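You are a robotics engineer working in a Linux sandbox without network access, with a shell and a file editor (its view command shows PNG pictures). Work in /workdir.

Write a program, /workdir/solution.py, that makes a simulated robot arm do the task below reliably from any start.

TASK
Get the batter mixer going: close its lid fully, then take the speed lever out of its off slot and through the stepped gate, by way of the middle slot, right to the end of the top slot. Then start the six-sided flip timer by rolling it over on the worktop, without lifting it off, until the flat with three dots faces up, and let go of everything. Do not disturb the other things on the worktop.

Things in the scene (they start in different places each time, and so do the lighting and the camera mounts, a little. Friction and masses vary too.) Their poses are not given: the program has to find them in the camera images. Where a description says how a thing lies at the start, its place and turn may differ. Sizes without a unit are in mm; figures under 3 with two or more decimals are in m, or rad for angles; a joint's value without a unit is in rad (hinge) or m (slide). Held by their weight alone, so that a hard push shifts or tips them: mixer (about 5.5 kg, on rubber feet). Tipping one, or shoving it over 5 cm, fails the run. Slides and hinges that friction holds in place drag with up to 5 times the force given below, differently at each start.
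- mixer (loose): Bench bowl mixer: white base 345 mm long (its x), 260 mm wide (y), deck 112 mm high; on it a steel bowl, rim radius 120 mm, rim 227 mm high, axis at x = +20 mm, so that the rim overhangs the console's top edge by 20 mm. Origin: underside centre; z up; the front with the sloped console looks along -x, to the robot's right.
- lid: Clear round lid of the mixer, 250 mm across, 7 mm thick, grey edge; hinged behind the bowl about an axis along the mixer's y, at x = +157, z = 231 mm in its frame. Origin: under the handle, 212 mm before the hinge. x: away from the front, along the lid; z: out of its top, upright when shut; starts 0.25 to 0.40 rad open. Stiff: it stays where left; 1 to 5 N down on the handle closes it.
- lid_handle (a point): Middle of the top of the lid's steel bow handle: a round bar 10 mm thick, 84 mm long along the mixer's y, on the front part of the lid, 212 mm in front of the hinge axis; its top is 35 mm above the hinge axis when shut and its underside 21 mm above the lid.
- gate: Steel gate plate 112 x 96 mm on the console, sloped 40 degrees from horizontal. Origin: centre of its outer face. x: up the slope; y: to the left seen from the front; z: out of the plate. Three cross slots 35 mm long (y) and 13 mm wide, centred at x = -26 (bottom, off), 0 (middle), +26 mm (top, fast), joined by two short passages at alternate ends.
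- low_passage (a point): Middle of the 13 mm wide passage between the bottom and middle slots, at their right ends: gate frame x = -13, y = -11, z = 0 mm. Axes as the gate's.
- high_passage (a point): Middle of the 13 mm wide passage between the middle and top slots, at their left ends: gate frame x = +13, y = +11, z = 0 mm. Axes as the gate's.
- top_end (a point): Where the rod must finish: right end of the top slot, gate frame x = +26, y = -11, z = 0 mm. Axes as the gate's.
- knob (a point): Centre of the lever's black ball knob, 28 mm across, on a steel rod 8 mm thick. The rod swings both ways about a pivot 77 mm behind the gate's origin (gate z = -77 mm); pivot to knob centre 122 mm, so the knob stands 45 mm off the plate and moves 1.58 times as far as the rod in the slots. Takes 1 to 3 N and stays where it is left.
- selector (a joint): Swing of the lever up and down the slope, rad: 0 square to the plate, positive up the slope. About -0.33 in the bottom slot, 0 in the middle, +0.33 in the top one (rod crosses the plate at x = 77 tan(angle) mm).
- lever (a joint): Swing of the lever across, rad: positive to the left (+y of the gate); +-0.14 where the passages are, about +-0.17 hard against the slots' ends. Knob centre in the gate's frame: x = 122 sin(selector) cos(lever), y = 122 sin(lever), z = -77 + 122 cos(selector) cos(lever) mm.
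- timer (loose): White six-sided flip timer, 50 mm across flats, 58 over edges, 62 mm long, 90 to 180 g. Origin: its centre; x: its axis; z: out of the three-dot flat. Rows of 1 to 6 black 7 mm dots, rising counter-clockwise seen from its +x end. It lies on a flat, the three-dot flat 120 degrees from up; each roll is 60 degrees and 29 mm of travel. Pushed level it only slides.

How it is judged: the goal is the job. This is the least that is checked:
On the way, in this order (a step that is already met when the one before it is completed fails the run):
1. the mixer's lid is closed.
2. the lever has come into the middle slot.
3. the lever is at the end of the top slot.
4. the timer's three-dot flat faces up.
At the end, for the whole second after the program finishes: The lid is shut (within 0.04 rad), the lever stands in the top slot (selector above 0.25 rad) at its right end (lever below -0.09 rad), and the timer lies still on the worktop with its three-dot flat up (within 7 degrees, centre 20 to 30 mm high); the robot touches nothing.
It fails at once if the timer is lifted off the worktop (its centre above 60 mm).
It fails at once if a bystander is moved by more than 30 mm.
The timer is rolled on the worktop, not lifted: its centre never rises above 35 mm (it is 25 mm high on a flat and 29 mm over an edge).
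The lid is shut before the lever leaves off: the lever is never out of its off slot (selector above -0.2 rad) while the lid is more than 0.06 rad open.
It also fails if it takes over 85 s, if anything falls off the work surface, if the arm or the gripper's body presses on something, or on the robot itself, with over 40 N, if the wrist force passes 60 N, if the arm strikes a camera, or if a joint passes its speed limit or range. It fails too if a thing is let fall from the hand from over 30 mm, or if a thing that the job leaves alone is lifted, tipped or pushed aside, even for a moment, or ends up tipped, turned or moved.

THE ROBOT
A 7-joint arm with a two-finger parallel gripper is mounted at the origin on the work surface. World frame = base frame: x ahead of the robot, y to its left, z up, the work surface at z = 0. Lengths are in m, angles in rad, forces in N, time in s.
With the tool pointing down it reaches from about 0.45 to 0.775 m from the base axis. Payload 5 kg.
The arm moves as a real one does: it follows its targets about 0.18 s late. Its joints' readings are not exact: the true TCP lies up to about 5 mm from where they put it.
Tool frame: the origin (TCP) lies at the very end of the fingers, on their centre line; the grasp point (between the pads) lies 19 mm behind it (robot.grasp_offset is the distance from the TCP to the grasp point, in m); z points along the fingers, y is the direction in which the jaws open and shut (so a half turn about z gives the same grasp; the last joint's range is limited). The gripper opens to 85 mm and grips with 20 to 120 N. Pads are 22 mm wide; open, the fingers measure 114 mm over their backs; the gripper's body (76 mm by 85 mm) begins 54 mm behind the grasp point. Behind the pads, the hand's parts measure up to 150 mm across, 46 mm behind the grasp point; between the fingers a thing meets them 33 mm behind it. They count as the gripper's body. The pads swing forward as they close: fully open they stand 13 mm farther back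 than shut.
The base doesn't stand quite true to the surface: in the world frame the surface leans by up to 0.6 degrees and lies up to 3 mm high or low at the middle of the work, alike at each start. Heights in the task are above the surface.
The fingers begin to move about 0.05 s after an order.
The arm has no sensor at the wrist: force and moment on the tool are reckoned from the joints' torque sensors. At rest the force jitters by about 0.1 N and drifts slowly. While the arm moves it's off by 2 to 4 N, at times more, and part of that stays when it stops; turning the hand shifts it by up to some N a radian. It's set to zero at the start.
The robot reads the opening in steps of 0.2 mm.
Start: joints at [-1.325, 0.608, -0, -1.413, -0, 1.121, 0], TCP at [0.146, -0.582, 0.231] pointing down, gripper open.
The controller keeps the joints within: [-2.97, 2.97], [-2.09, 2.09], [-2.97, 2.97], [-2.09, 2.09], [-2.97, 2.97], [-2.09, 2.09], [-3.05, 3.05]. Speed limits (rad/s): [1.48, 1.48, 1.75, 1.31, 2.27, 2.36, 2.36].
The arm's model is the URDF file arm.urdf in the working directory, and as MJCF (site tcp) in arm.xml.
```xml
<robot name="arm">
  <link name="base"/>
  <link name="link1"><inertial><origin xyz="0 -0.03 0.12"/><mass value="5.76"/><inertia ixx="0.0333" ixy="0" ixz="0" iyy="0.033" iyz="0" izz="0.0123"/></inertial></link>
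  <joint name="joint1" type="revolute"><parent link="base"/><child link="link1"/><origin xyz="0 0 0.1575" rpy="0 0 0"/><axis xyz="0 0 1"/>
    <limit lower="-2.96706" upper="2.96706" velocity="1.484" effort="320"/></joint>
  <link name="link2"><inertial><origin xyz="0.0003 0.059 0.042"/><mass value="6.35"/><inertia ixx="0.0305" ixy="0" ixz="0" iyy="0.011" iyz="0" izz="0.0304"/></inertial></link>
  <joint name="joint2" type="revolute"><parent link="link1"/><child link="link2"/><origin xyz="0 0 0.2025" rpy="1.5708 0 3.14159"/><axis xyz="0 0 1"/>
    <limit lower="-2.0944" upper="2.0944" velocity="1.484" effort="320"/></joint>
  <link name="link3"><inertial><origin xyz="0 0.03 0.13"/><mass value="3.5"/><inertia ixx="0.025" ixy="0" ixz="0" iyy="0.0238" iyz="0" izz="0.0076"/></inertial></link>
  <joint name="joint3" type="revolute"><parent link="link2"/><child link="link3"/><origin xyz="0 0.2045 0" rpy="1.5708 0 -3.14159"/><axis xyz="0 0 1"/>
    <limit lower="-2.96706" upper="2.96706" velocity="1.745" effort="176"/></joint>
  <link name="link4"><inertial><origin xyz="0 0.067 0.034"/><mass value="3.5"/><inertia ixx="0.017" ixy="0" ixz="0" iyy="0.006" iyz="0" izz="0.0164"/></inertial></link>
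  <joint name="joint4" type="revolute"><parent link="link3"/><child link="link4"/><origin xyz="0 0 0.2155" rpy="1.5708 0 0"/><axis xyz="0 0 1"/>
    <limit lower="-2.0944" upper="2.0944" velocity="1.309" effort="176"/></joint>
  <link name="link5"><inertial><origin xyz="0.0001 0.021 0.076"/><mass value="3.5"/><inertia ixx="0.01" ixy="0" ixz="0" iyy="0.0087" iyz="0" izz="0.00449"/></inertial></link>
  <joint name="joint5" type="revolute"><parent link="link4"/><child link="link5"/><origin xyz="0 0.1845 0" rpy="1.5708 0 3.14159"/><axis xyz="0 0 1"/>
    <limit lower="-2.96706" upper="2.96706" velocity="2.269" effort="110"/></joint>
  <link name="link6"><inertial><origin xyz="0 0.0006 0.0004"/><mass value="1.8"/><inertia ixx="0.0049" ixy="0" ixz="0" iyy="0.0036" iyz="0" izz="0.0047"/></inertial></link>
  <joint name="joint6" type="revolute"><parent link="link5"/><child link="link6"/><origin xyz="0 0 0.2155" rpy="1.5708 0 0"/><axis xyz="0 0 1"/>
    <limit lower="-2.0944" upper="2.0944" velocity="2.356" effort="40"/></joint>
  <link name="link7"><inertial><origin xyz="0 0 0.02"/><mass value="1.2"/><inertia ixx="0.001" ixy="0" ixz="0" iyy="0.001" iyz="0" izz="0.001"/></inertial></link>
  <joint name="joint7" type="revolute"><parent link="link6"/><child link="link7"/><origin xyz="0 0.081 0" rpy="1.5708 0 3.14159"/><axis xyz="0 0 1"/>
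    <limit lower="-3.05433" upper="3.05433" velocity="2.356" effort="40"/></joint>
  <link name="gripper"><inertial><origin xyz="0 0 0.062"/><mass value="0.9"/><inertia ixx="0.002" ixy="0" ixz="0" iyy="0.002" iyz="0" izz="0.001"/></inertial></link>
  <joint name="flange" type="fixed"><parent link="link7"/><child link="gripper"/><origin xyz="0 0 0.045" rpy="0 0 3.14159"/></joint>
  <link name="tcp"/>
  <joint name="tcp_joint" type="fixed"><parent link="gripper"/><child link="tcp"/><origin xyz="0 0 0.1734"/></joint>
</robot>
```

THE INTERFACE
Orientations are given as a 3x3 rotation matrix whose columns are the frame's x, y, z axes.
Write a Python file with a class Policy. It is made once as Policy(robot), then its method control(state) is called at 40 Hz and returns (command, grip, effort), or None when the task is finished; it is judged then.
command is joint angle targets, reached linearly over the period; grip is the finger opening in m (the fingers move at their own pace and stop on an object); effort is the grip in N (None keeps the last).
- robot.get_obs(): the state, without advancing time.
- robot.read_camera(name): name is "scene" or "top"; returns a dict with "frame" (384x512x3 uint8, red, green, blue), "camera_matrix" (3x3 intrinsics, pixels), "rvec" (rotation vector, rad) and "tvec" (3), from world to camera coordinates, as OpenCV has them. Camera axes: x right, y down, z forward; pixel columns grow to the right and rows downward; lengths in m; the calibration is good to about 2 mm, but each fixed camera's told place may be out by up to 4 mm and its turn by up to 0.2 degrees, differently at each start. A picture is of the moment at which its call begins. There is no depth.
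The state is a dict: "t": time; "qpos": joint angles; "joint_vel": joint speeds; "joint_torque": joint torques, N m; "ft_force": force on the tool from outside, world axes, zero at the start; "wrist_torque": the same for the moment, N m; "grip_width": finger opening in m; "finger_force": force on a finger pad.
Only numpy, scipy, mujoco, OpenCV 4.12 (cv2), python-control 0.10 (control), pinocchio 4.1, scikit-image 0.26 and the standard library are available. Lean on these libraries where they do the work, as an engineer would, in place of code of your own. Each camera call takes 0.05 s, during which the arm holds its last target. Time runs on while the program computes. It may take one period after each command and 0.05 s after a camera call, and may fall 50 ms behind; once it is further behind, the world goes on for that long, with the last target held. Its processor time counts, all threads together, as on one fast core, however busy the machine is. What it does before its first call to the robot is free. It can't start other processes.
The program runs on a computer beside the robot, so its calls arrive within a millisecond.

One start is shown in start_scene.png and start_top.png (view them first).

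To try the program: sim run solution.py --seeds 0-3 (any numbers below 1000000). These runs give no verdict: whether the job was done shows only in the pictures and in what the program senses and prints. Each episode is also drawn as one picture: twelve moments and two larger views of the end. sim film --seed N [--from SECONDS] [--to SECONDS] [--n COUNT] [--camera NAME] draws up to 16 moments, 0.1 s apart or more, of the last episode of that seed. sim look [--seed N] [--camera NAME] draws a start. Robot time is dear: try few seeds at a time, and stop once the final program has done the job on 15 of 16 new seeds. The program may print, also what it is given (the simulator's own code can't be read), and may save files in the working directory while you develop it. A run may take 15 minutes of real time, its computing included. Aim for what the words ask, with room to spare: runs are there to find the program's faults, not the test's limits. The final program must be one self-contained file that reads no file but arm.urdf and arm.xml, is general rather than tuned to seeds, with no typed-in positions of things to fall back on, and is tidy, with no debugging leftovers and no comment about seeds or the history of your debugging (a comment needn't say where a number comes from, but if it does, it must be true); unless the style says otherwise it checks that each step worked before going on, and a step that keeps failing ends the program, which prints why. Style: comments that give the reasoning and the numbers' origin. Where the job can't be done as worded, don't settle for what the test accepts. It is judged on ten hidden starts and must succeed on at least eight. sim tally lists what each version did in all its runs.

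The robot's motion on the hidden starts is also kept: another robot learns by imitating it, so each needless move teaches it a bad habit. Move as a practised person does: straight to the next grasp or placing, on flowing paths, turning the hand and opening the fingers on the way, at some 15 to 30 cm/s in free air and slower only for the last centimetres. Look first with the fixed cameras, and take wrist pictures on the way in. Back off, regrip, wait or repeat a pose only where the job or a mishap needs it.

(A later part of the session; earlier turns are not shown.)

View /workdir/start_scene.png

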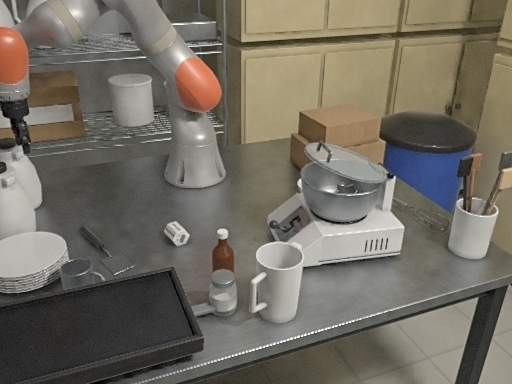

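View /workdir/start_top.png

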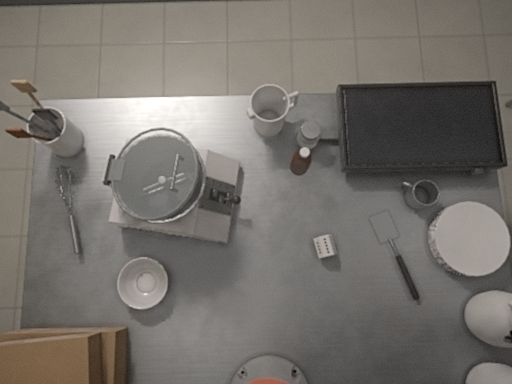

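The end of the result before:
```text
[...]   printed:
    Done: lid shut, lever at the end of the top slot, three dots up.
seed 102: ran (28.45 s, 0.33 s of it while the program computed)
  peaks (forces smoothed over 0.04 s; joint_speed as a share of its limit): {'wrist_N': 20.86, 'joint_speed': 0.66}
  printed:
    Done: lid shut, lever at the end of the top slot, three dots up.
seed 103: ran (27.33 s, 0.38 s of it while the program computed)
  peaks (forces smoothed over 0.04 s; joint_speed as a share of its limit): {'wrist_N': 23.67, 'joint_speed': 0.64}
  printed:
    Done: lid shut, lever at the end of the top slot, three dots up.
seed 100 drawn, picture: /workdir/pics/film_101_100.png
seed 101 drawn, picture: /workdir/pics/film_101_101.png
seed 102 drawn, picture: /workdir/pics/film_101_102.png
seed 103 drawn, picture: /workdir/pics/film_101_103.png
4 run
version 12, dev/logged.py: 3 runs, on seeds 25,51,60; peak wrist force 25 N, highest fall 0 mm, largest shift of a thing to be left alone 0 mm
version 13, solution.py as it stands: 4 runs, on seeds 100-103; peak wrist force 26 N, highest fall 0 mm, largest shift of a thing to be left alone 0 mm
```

```bash
cd /workdir && cat > dev/ends.py <<'E'
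import sys,glob,cv2,numpy as np
rows=[]
for s in sys.argv[1:]:
    f=sorted(glob.glob(f'/workdir/pics/film_*_{s}.png'))[-1]; im=cv2.imread(f); e=im[-450:]
    z=lambda c:cv2.resize(c,None,fx=2.4,fy=2.4,interpolation=cv2.INTER_CUBIC)
    r=np.hstack([z(e[145:315,110:480]),z(e[170:340,700:1110])]); cv2.putText(r,s,(5,30),0,1,(0,255,255),2); rows.append(r)
cv2.imwrite('/workdir/pics/z1.png',np.vstack(rows))
E
python dev/ends.py 100 101 102 103
```

View /workdir/pics/z1.png

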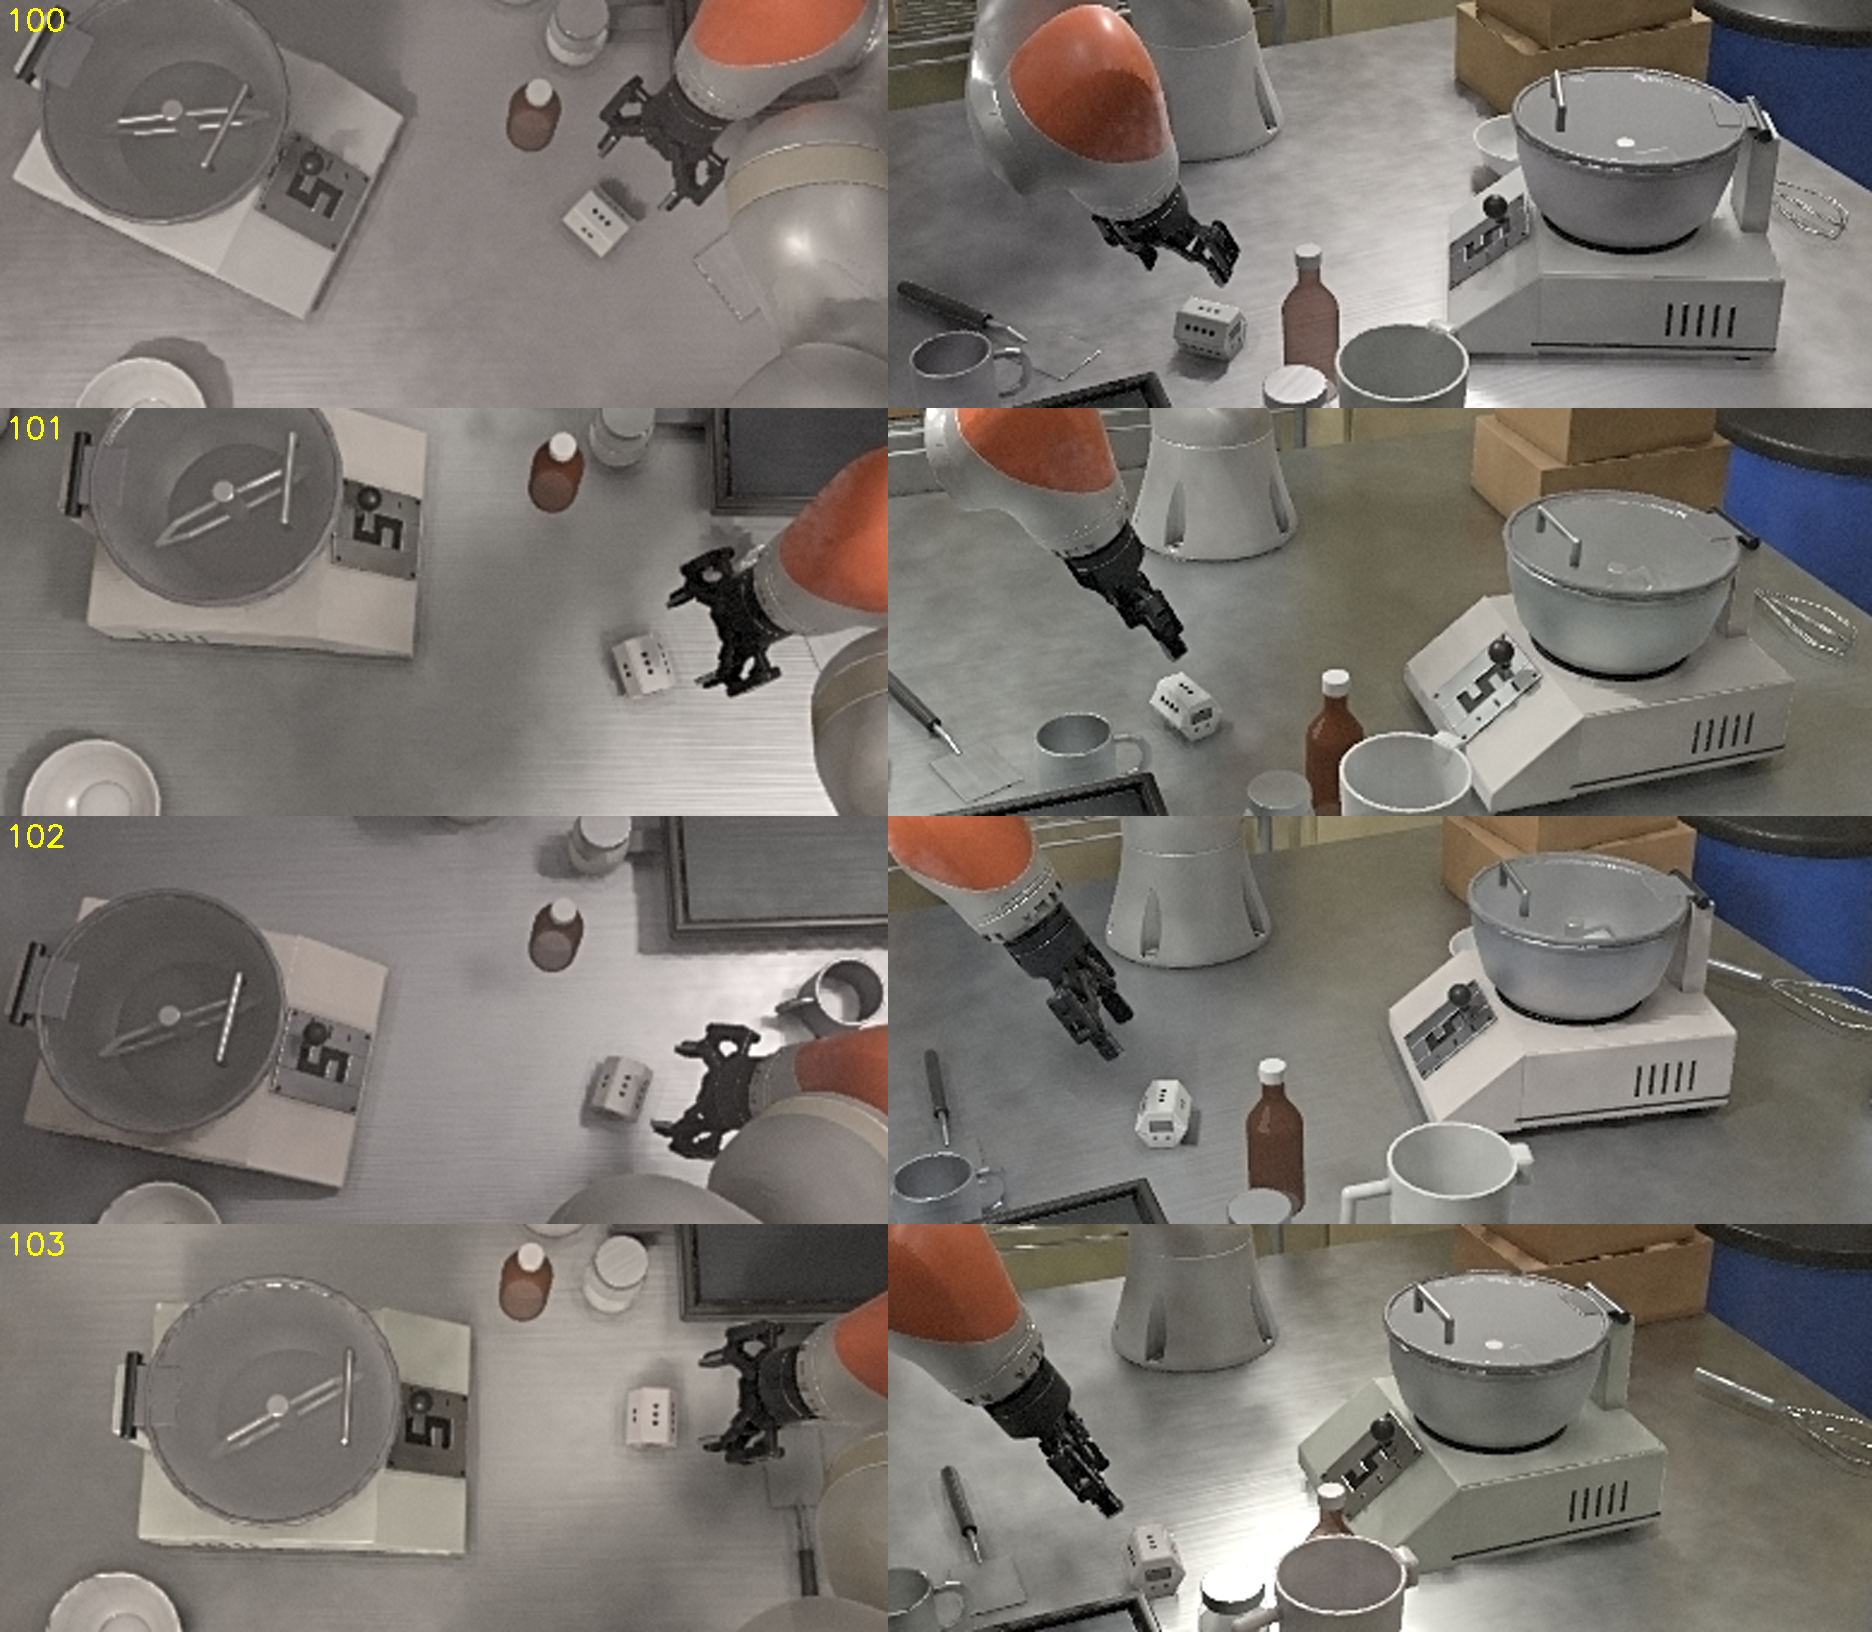

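```bash
cd /workdir && sim run solution.py --seeds 104-107 | tee dev/final2.log | grep -v "printed:\|drawn" | sed 's/(forces smoothed.*limit)//'; sim tally | tail -1; python dev/ends.py 104 105 106 107
```

View /workdir/pics/z1.png

```text
seed 104: ran (28.6 s, 0.38 s of it while the program computed)
  peaks : {'wrist_N': 23.69, 'joint_speed': 0.74}
    Done: lid shut, lever at the end of the top slot, three dots up.
seed 105: ran (29.32 s, 0.47 s of it while the program computed)
  peaks : {'wrist_N': 19.67, 'joint_speed': 0.73}
    Done: lid shut, lever at the end of the top slot, three dots up.
seed 106: ran (28.07 s, 0.42 s of it while the program computed)
  peaks : {'wrist_N': 20.98, 'joint_speed': 0.64}
    Done: lid shut, lever at the end of the top slot, three dots up.
seed 107: ran (27.86 s, 0.43 s of it while the program computed)
  peaks : {'wrist_N': 24.18, 'joint_speed': 0.76}
    Done: lid shut, lever at the end of the top slot, three dots up.
4 run
version 13, solution.py as it stands: 8 runs, on seeds 100-107; peak wrist force 26 N, highest fall 0 mm, largest shift of a thing to be left alone 0 mm
```

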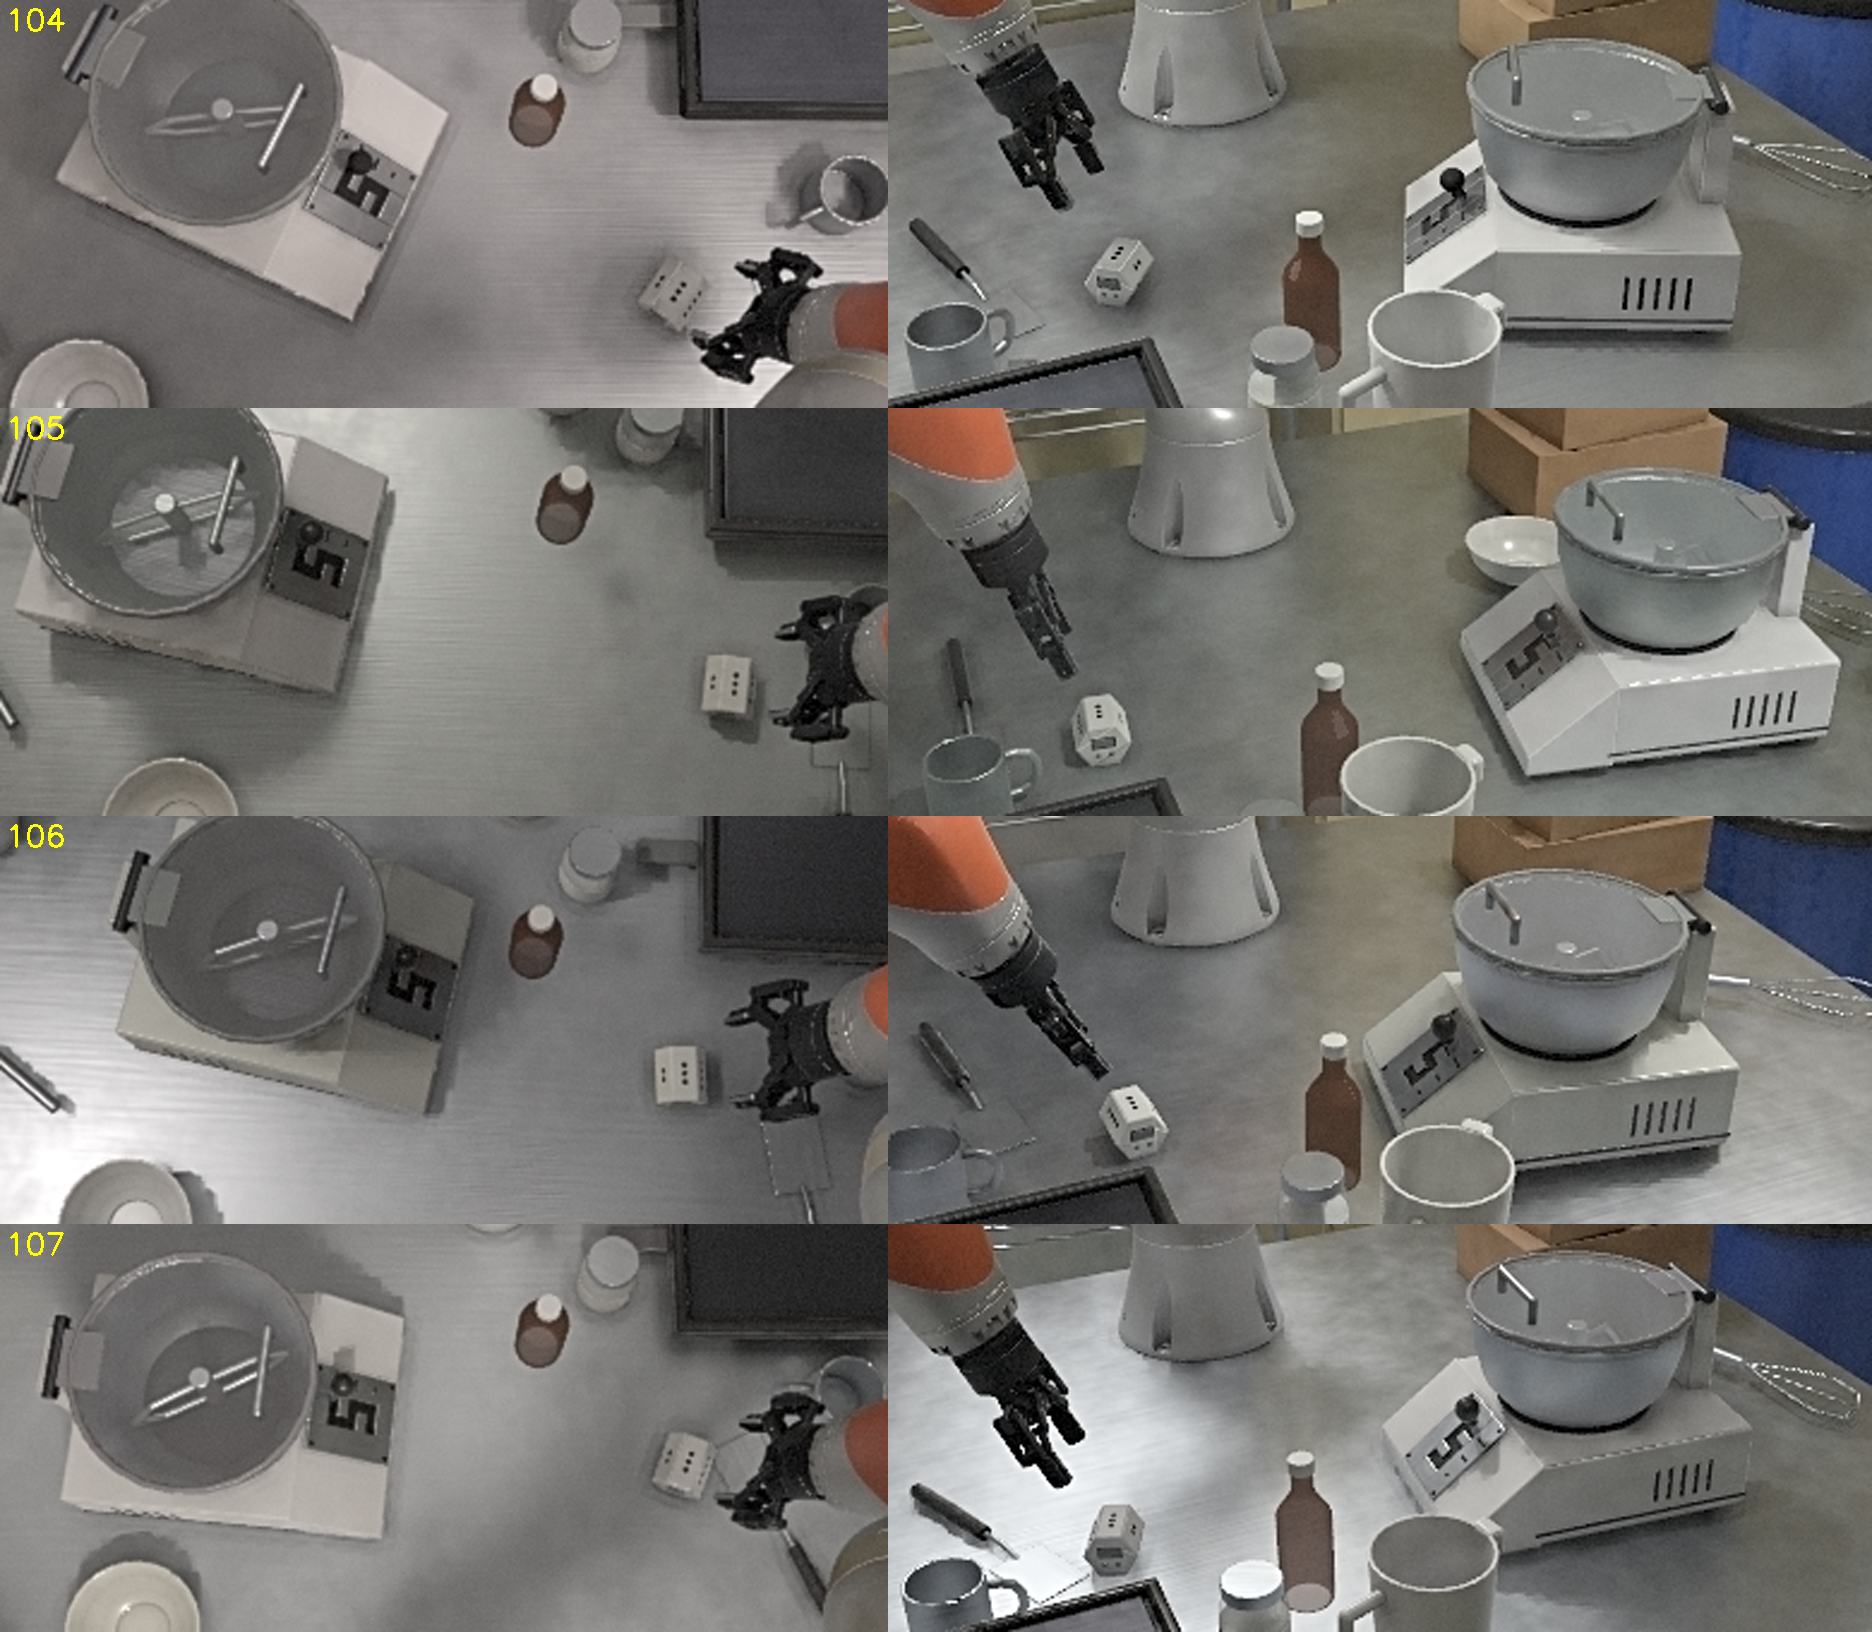

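```bash
cd /workdir && sim run solution.py --seeds 108-111 | tee dev/final3.log | grep -v "printed:\|drawn" | sed 's/(forces smoothed.*limit)//'; sim tally | tail -1; python dev/ends.py 108 109 110 111
```

View /workdir/pics/z1.png

```text
seed 108: ran (28.67 s, 0.29 s of it while the program computed)
  peaks : {'wrist_N': 19.11, 'joint_speed': 0.76}
    Done: lid shut, lever at the end of the top slot, three dots up.
seed 109: ran (28.97 s, 0.38 s of it while the program computed)
  peaks : {'wrist_N': 22.37, 'joint_speed': 0.74}
    Done: lid shut, lever at the end of the top slot, three dots up.
seed 110: ran (28.18 s, 0.43 s of it while the program computed)
  peaks : {'wrist_N': 24.27, 'joint_speed': 0.7}
    Done: lid shut, lever at the end of the top slot, three dots up.
seed 111: ran (28.59 s, 0.29 s of it while the program computed)
  peaks : {'wrist_N': 22.28, 'joint_speed': 0.63}
    Done: lid shut, lever at the end of the top slot, three dots up.
4 run
version 13, solution.py as it stands: 12 runs, on seeds 100-111; peak wrist force 26 N, highest fall 0 mm, largest shift of a thing to be left alone 7 mm
```

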